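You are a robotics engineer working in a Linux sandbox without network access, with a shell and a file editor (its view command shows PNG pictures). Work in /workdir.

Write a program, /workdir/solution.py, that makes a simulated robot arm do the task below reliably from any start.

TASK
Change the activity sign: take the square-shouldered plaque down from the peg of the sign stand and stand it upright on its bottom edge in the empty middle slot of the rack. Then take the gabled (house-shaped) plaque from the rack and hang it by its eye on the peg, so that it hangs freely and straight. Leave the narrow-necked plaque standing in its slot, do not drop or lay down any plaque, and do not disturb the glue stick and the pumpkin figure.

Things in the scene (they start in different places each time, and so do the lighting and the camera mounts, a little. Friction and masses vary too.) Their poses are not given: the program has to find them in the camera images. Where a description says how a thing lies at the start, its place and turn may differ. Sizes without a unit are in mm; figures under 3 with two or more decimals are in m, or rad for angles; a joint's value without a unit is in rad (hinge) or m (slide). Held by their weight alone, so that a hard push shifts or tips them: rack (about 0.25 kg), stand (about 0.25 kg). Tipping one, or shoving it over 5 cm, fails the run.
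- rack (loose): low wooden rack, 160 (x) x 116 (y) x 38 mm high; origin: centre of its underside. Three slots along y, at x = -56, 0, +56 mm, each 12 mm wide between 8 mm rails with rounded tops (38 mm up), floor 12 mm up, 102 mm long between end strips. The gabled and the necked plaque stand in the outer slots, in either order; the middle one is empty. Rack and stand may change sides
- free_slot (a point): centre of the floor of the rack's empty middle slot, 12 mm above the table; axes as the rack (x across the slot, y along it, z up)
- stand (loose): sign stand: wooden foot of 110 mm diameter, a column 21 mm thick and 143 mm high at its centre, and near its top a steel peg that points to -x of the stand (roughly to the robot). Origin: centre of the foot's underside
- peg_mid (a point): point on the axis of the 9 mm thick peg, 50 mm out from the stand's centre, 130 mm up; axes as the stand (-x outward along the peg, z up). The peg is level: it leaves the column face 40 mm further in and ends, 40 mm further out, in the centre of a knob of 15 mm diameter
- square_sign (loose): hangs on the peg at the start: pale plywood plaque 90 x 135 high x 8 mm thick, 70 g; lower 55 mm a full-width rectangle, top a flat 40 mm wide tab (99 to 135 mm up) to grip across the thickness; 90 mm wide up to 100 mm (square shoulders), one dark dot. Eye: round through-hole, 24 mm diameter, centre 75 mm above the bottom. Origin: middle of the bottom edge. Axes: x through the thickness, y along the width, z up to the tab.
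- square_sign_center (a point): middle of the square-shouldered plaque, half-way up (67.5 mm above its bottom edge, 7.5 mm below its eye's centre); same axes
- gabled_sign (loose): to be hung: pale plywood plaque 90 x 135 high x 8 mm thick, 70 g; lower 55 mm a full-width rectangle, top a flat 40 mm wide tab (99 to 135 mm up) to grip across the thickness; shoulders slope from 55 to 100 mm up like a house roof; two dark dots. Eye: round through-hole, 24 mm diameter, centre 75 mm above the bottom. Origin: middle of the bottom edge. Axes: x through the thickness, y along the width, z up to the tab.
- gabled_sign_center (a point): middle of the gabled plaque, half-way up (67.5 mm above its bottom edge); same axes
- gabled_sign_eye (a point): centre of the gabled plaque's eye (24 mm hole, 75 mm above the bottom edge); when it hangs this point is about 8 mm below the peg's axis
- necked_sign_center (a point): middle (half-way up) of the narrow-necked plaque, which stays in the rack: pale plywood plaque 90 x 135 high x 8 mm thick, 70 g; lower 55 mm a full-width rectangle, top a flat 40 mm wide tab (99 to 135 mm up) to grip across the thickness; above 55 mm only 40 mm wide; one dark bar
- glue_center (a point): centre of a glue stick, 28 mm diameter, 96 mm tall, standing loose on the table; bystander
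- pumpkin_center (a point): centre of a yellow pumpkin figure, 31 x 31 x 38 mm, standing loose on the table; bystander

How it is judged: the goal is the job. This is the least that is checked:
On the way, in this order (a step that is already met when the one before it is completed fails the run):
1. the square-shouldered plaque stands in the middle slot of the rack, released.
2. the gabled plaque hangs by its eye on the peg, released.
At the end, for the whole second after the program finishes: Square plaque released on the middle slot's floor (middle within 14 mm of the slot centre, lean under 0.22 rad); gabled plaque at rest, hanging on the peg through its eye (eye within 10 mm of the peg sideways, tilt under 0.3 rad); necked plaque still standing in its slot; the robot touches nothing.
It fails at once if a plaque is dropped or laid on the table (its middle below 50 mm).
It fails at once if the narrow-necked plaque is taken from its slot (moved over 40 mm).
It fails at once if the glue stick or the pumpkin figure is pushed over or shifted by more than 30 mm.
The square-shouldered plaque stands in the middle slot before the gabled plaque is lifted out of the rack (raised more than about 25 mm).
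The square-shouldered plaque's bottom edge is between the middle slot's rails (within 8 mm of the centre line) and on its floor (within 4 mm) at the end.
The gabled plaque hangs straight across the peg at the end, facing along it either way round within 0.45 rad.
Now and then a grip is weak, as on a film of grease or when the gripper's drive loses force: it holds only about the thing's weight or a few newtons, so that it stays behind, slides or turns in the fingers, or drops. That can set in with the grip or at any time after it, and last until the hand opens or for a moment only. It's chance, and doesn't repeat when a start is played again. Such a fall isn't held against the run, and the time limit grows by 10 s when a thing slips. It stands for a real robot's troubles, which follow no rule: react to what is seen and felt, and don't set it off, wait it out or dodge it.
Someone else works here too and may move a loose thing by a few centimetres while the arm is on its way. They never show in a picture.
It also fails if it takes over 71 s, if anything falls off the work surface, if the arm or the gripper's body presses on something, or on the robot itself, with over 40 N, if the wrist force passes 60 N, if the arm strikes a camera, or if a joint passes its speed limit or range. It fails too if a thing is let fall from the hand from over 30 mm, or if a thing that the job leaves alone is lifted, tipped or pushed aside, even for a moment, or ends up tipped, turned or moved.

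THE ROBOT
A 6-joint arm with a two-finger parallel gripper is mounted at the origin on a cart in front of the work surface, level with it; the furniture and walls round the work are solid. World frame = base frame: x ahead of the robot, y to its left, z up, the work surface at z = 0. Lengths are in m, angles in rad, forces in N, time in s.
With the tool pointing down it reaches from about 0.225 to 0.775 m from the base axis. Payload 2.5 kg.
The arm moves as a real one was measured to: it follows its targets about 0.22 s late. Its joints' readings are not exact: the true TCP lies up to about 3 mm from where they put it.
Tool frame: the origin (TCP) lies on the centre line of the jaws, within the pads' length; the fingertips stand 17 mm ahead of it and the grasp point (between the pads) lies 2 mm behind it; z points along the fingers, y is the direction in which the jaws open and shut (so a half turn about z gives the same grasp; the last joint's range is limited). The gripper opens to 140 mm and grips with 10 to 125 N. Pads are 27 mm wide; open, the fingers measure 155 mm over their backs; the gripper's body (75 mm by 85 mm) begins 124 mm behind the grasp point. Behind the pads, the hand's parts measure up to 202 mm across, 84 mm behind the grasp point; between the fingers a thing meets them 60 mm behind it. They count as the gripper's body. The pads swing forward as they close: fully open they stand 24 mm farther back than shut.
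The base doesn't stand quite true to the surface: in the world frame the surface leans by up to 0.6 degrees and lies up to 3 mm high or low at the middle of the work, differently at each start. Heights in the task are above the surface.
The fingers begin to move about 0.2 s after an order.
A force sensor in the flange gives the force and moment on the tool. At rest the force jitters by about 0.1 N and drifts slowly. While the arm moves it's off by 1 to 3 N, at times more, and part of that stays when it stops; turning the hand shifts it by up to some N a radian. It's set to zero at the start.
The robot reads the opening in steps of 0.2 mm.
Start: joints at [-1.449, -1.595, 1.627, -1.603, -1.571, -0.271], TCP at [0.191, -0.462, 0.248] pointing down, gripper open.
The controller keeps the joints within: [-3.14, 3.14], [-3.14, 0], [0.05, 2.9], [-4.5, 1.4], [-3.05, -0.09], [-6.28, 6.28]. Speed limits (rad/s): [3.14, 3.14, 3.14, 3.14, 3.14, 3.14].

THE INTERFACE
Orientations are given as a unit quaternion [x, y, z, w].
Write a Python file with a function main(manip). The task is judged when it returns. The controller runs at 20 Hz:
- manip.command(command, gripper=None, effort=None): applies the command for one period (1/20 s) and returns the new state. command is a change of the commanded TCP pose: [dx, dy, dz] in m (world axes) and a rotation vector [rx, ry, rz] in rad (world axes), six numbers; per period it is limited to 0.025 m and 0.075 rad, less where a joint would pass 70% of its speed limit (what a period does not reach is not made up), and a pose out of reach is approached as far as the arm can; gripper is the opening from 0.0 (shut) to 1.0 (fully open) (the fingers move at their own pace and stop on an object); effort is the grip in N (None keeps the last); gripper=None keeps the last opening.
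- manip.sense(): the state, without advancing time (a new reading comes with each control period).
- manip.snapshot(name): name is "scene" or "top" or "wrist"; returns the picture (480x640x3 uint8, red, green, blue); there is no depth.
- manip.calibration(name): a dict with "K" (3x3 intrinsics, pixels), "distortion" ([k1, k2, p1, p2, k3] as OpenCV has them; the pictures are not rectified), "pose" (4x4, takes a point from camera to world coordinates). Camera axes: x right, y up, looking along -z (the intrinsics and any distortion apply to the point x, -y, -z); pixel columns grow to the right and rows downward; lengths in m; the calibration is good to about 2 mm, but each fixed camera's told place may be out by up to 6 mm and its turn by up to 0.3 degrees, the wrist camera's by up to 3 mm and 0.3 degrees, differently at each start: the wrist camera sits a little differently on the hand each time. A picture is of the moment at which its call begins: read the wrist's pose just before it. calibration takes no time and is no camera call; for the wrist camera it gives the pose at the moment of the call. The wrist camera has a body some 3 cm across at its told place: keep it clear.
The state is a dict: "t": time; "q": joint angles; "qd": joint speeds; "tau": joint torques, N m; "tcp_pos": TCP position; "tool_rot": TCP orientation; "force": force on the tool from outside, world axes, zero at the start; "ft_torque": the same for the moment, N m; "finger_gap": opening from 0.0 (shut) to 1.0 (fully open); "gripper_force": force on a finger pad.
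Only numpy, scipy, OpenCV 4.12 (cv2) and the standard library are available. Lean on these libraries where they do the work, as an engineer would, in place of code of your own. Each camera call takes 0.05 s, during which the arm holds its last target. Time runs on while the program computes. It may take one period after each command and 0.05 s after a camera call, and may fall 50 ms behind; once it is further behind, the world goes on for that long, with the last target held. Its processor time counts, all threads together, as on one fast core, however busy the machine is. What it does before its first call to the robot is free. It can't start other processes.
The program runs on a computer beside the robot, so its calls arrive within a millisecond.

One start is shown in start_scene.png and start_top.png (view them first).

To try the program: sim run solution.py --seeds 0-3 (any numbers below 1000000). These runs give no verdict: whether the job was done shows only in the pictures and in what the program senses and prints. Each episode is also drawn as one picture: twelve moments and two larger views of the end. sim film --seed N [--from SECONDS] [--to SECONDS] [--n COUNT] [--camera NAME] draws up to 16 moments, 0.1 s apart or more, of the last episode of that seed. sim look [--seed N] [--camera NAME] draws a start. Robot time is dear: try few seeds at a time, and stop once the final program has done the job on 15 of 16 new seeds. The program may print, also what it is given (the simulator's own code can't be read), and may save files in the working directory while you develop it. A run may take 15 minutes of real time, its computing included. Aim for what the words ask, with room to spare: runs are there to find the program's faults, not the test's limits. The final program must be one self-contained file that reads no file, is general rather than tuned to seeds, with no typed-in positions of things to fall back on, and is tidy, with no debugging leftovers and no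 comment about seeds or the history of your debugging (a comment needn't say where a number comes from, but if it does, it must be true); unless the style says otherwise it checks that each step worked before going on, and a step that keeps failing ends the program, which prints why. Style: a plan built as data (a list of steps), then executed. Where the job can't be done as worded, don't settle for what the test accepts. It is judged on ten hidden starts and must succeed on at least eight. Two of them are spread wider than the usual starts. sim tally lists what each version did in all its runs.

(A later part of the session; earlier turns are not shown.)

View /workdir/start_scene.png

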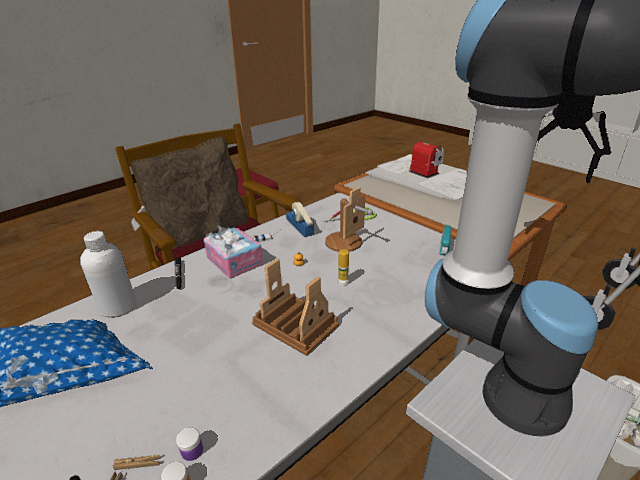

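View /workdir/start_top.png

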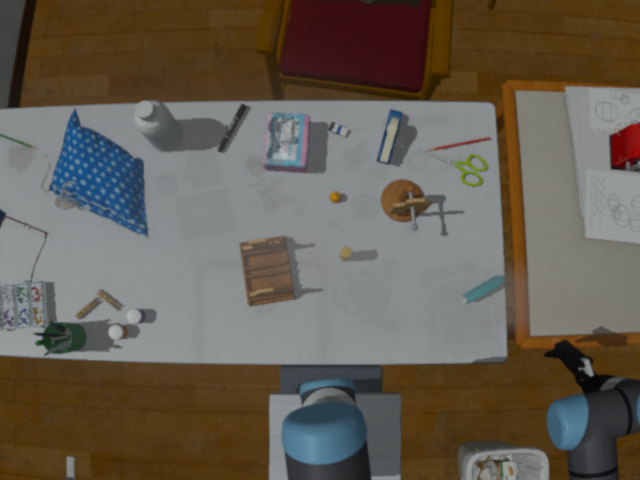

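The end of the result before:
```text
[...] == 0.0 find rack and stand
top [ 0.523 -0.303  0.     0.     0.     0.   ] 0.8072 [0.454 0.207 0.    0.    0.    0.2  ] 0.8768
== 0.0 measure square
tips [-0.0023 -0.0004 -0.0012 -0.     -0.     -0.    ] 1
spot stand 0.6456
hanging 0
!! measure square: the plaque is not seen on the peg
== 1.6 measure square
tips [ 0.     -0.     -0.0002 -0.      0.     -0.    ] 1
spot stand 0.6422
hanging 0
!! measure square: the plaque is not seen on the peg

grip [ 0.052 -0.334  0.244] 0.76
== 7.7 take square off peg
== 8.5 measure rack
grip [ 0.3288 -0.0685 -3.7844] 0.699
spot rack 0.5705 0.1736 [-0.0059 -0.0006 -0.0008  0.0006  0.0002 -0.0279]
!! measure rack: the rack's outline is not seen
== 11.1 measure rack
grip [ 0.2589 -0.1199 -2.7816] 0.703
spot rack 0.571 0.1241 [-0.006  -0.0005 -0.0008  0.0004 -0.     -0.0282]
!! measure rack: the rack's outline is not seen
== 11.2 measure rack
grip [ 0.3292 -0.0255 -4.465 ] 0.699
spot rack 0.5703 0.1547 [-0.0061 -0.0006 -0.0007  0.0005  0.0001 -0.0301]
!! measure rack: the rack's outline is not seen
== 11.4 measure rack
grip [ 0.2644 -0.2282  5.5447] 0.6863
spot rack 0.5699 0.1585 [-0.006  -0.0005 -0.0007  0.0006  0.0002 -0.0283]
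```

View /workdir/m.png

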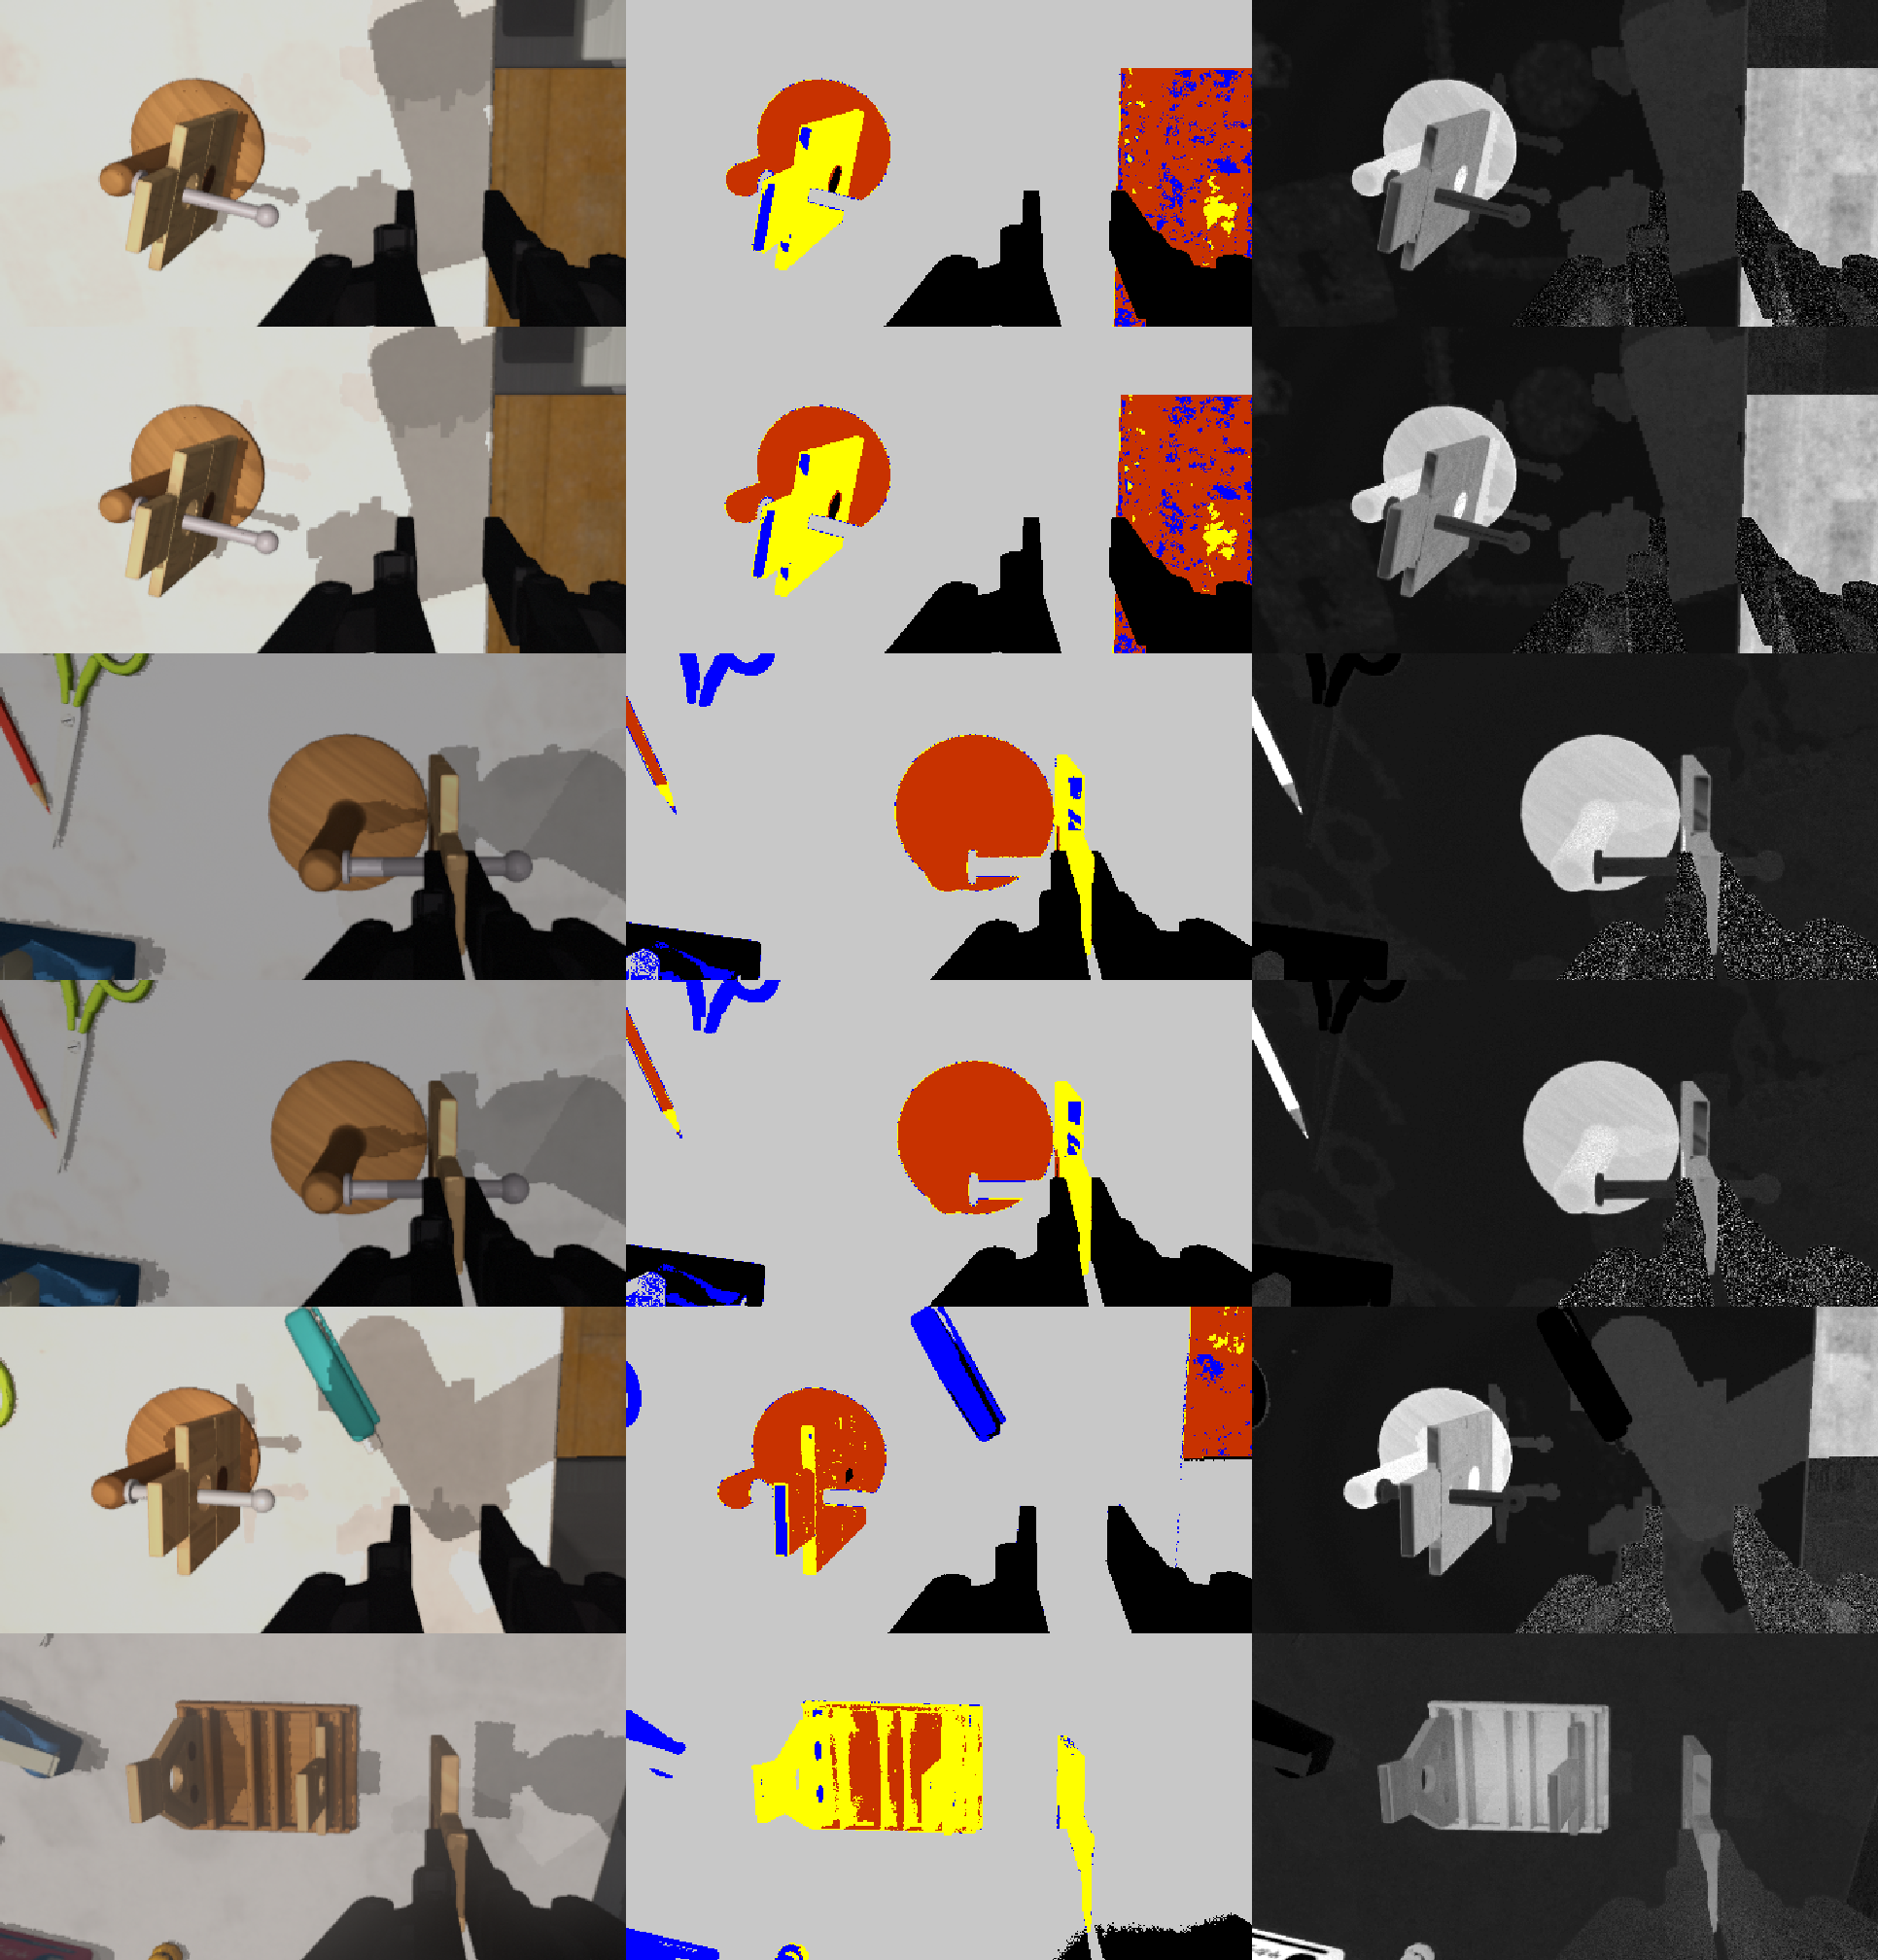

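```bash
cd /workdir; cat > hue.py <<'E'
import pickle,sys,glob
from lib import *
ims=[]
for k,i in(('60498',2),('61912',2),('57241',2),('57241',-2),('51126',2),('51126',18),('55320',10),('59425',9),('57721',9),('62719',9),('51711',9),('60306',9),('60498',12),('59941',9)):
    d=pickle.load(open(f'd/r_{k}.pk','rb'))[0][i];I=d['img'].astype('f4')
    L=np.log(I+3);a=L[...,0]-L[...,1];b=L[...,1]-L[...,2];m=(I[...,1]>70)&(abs(a)+abs(b)<.3);w=np.median(I[m],0)
    print(k,w,np.percentile(I[m],99,axis=0),np.percentile(I[m],10,axis=0),I[300:310,420:430].mean((0,1)).round())
    J=cv2.GaussianBlur(I/w,(0,0),.7);R,G,B=cv2.split(J);h=(R-G)/np.maximum(R-B,.02);s=(R-B)/(R+.02)
    x=40 if i==2 else 110 if i in(9,-2,12,18) else 200;c=np.s_[120:320,x:x+210]
    H=cv2.applyColorMap(np.clip((h-.2)*255/.6,0,255).astype('u1'),cv2.COLORMAP_TURBO);H[s<.15]=128
    ims.append(cv2.resize(np.hstack([d['img'][...,::-1][c],H[c]]),None,fx=1.5,fy=1.5,interpolation=0))
    q=(s>.2)[c];print('   ',np.histogram(h[c][q],np.arange(.2,.8,.025))[0])
ims.append(ims[0]*0)
cv2.imwrite('m.png',np.vstack([np.hstack(ims[i:i+3]) for i in range(0,15,3)]))
E
python3 hue.py
```

View /workdir/m.png

```text
60498 [214. 214. 206.] [216. 218. 220.] [141. 138. 132.] [ 9.  9. 10.]
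    [  58  189  136   93   62   65  108   92  150  242 1321 2139 2886 1187
  927  122   26   39   26   20   19   11    2    3]
61912 [208. 207. 198.] [211. 211. 215.] [146. 137. 125.] [24. 22. 22.]
    [ 106   42   41   30  119   98   90   96   43   56  134  137  631 5128
 1181  977  367   53   29   64   17    2    2    2]
57241 [165. 159. 156.] [170. 166. 168.] [116. 112. 109.] [44. 42. 41.]
    [   0    0    0    0   29  143  175  103   83  142  428  431 3240 2450
  480  161   19    7    0    0    0    0    0    0]
57241 [179. 174. 170.] [184. 179. 176.] [129. 125. 121.] [135. 130. 127.]
    [   0    0    0    0    0   31  260  173  114  151  253  310 1884 4012
 4438 2118  405   31   16    2    0    0    0    0]
51126 [168. 167. 167.] [170. 170. 170.] [130. 128. 126.] [11. 11. 12.]
    [  14   33  183  259  121  146   77   69  133  112 2445 2698 2226  929
  165   45   52   22    8    2    0    0    0    0]
51126 [170. 169. 168.] [173. 172. 173.] [129. 127. 125.] [116. 115. 115.]
    [  13  154  205  123   88   65   94   83  100  186 1975 4371 5409  910
   98   41   27   12    5    0    0    0    0    0]
55320 [181. 171. 161.] [201. 192. 183.] [115. 107. 100.] [74. 63. 54.]
    [   0    0    0    0    0    0   67 1623  880 1768 1866  730  308  738
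 6523 4603 1703  657  310  180  120   75   46   19]
59425 [170. 165. 160.] [194. 190. 186.] [100.  96.  94.] [147. 142. 139.]
    [   0    0    0    0    0    0    0  133  248  398  584 1092 2397  638
   87    8    0    0    0    0    0    0    0    0]
57721 [205. 201. 196.] [212. 208. 204.] [112. 108. 105.] [42. 42. 43.]
    [   0    0    0    0    0    0    5  652  563 2538  689 2798 4328 1795
  174   45   50   48    8    0    0    0    0    0]
62719 [179. 171. 162.] [192.51562 188.      183.     ] [119. 114. 107.] [82. 79. 75.]
    [  21   51   20    4    0   18   12  222  627 2331 1459  250 2775 4637
 1742  132   17   20   31   25    2    0    0    0]
51711 [190. 184. 182.] [197. 194. 195.] [125. 120. 118.] [82. 79. 78.]
    [  39  241  188   12    0   78   73  372  435  998 1926  688 5219 3247
  763   95   59   22    1    0    0    0    0    0]
60306 [190. 189. 188.] [193. 193. 196.] [143. 139. 136.] [47. 46. 47.]
    [   0    0    0    0    0    0    0    0   17  181  605 1711 2948 4590
 1924 1612  428   49   43   19    0    0    0    0]
60498 [191. 191. 183.] [193. 194. 190.] [119. 112. 106.] [38. 38. 37.]
    [   0    0    0    0    0    0    0    0    0    0    0    0 1522 5489
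 1961  320  101   19    4    7   24   24   11    3]
59941 [161. 158. 156.] [185. 183. 183.] [91. 89. 88.] [143. 140. 139.]
    [   0    0    0    0    0    0    0    0    0    0  308  476  526 2923
 1204  104   14    0    0    0    0    0    0    0]
```

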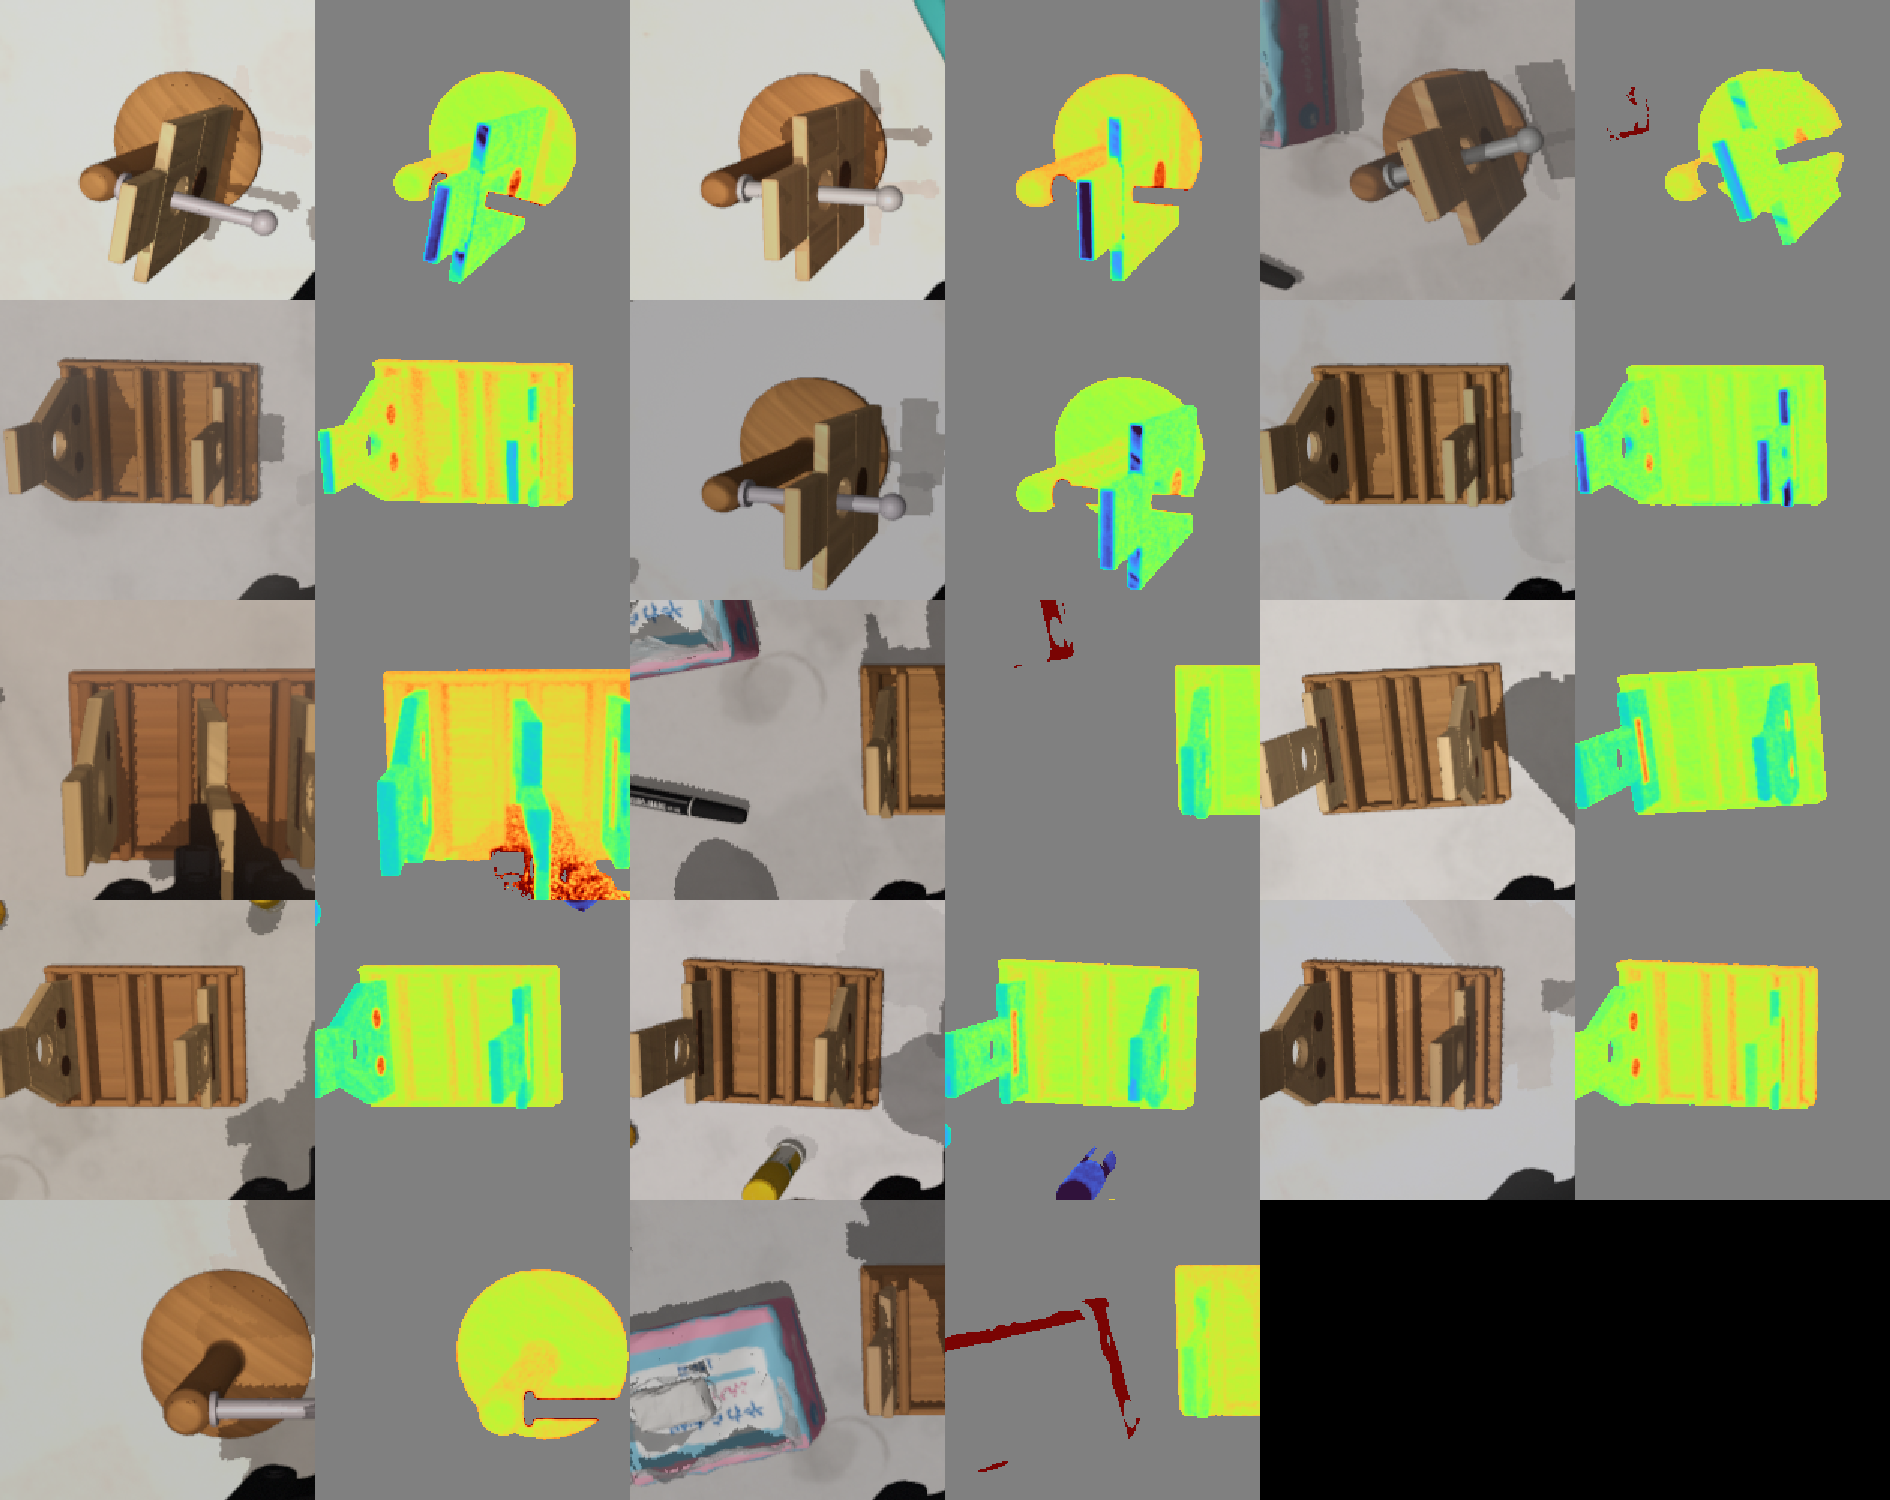

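```bash
cd /workdir; cat > hue.py <<'E'
import pickle,sys,glob
from lib import *
ims=[]
for k,i in(('60498',2),('61912',2),('57241',2),('57241',-2),('51126',2),('51126',18),('55320',10),('55320',8),('57721',9),('62719',9),('51711',9),('60306',9),('60498',15),('59941',8),('57241',5)):
    d=pickle.load(open(f'd/r_{k}.pk','rb'))[0][i];I=d['img'].astype('f4')
    L=np.log(I+3);a=L[...,0]-L[...,1];b=L[...,1]-L[...,2];m=(I[...,1]>70)&(abs(a)+abs(b)<.3);w=np.median(I[m],0)
    J=cv2.GaussianBlur(I/w,(0,0),.7);R,G,B=cv2.split(J)
    x=40 if i==2 else 110 if i in(9,8,-2,12,18) else 200;c=np.s_[120:320,x:x+210]
    H=np.histogram2d((G+B)[c].ravel()/2,(R-(G+B)/2)[c].ravel(),(200,210),[[0,1],[0,.6]])[0][::-1]
    H=cv2.cvtColor(np.clip(np.log1p(H)*70,0,255).astype('u1'),8);H[::20,::4]=H[::4,::35]=(0,0,255)
    ims.append(cv2.resize(np.hstack([d['img'][...,::-1][c],H]),None,fx=1.5,fy=1.5,interpolation=0))
cv2.imwrite('m.png',np.vstack([np.hstack(ims[i:i+3]) for i in range(0,15,3)]))
E
python3 hue.py; python3 - <<'E'
import pickle,cv2,numpy as np
D=pickle.load(open('/workdir/d/r_51126.pk','rb'))[0]
cv2.imwrite('/workdir/m1.png',np.hstack([cv2.putText(cv2.resize(D[i]['img'][170:350,330:385,::-1],None,fx=4,fy=4,interpolation=2),D[i]['tag'],(5,20),0,.7,(0,0,255),2) for i in (5,6,12,13,15,16,17,18,19)]))
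L=pickle.load(open('/workdir/d/r_51126.pk','rb'))[1];np.set_printoptions(precision=3,suppress=True,linewidth=200);print(L[(L[:,0]>4)&(L[:,0]<22)][::4][:,[0,3,6,7,8]].T)
E
```

View /workdir/m.png

View /workdir/m1.png

```text
[[ 4.05   4.3    4.5    4.75   4.95   5.15   5.4    5.6    5.8    6.     6.2    6.4    6.6    6.8    7.     7.2    7.4    7.6    7.8    8.05   8.25   8.45   8.65   8.85   9.05   9.3    9.5    9.7
   9.9   10.1   10.35  10.55  10.8   11.    11.25  11.45  11.65  11.9   12.1   12.3   12.5   12.7   12.9   13.1   13.3   13.5   13.7   13.9   14.1   14.3   14.5   14.7   14.9   15.1   15.3   15.55
  15.75  15.95  16.15  16.35  16.55  16.75  17.    17.2   17.4   17.6   17.8   18.05  18.25  18.45  18.65  18.85  19.05  19.25  19.45  19.65  19.85  20.05  20.25  20.45  20.65  20.85  21.05  21.3
  21.5   21.7   21.9  ]
 [ 0.171  0.171  0.171  0.171  0.175  0.178  0.178  0.178  0.178  0.18   0.198  0.222  0.231  0.232  0.235  0.24   0.244  0.245  0.245  0.245  0.241  0.235  0.228  0.225  0.224  0.223  0.207  0.184
   0.173  0.171  0.171  0.171  0.171  0.176  0.178  0.178  0.178  0.178  0.178  0.178  0.179  0.179  0.196  0.235  0.275  0.292  0.295  0.295  0.296  0.296  0.296  0.296  0.296  0.296  0.296  0.296
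   0.296  0.295  0.293  0.291  0.289  0.289  0.287  0.269  0.233  0.2    0.186  0.184  0.181  0.179  0.177  0.17   0.16   0.153  0.152  0.151  0.15   0.149  0.148  0.147  0.146  0.144  0.143  0.143
   0.149  0.179  0.229]
 [-0.063  0.233  0.888 -0.508 -0.27  -0.949  0.043 -0.332 -0.327 -1.383  0.059  0.116 -0.359 -0.208  0.338 -0.293  0.773 -0.033  0.28   0.069 -1.415  0.164  0.426  0.566  0.244  0.809  0.422 -0.579
   0.166  0.593  0.463  1.753 -0.852 -0.569 -1.095 -0.763 -0.757 -0.761 -0.922 -0.415 -0.528 -1.737 -2.366 -0.824 -0.888 -1.068 -1.381 -0.473 -0.434 -0.154 -0.962 -0.611 -0.854 -0.756 -0.852 -1.064
  -0.967 -0.801 -0.344 -0.855 -0.663 -0.97  -0.429 -0.127 -0.669 -1.542 -0.922 -0.821 -0.397 -0.243 -0.366 -0.438 -1.056 -0.892 -0.163 -0.056  0.143 -0.052  0.03  -0.174 -0.424 -0.313 -0.822 -0.626
  -1.722 -1.549 -0.48 ]
 [30.07  30.07   6.665  7.905  7.905  7.905  7.905 17.825 30.07  30.07  30.07  30.07  30.07  30.07  30.07  30.07  30.07  30.07  30.07  30.07  30.07  30.07  30.07  30.07  30.07  30.07  30.07  30.07
  30.07  30.07  30.07   6.665  6.665  6.665  6.665  6.665  6.665  6.665  6.665  6.665  6.665  6.665  6.665  6.665  6.665  6.665  6.665  6.665  6.665  6.665  7.595  6.355  6.355  6.355  6.355  4.34
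   4.34   4.34   4.34   4.34   4.34   4.34   4.34   4.34   4.34   4.34   4.34   4.34   4.34   4.34   4.34   4.34   4.34   4.34   4.34   4.34   4.34   4.34   4.34   4.34   4.34   4.34   4.34   4.34
   4.34   4.34   4.34 ]
 [ 0.     0.    36.854  4.473  2.036  1.893  2.021  0.     0.     0.     0.     0.     0.     0.     0.     0.     0.     0.     0.     0.     0.     0.     0.     0.     0.     0.     0.     0.
   0.     0.     0.    36.851 36.685 36.686 36.685 36.676 36.676 36.676 36.674 36.674 36.674 36.673 36.672 36.674 36.676 36.675 36.675 36.674 36.674 36.674 11.481 41.158 41.163 41.17  41.17  92.851
  92.877 92.88  92.884 92.894 92.895 92.895 92.897 92.897 92.895 92.892 92.894 92.895 92.894 92.894 92.895 92.895 92.894 92.894 92.895 92.895 92.894 92.895 92.895 92.895 92.895 92.895 92.895 92.895
  92.892 92.896 92.899]]
```

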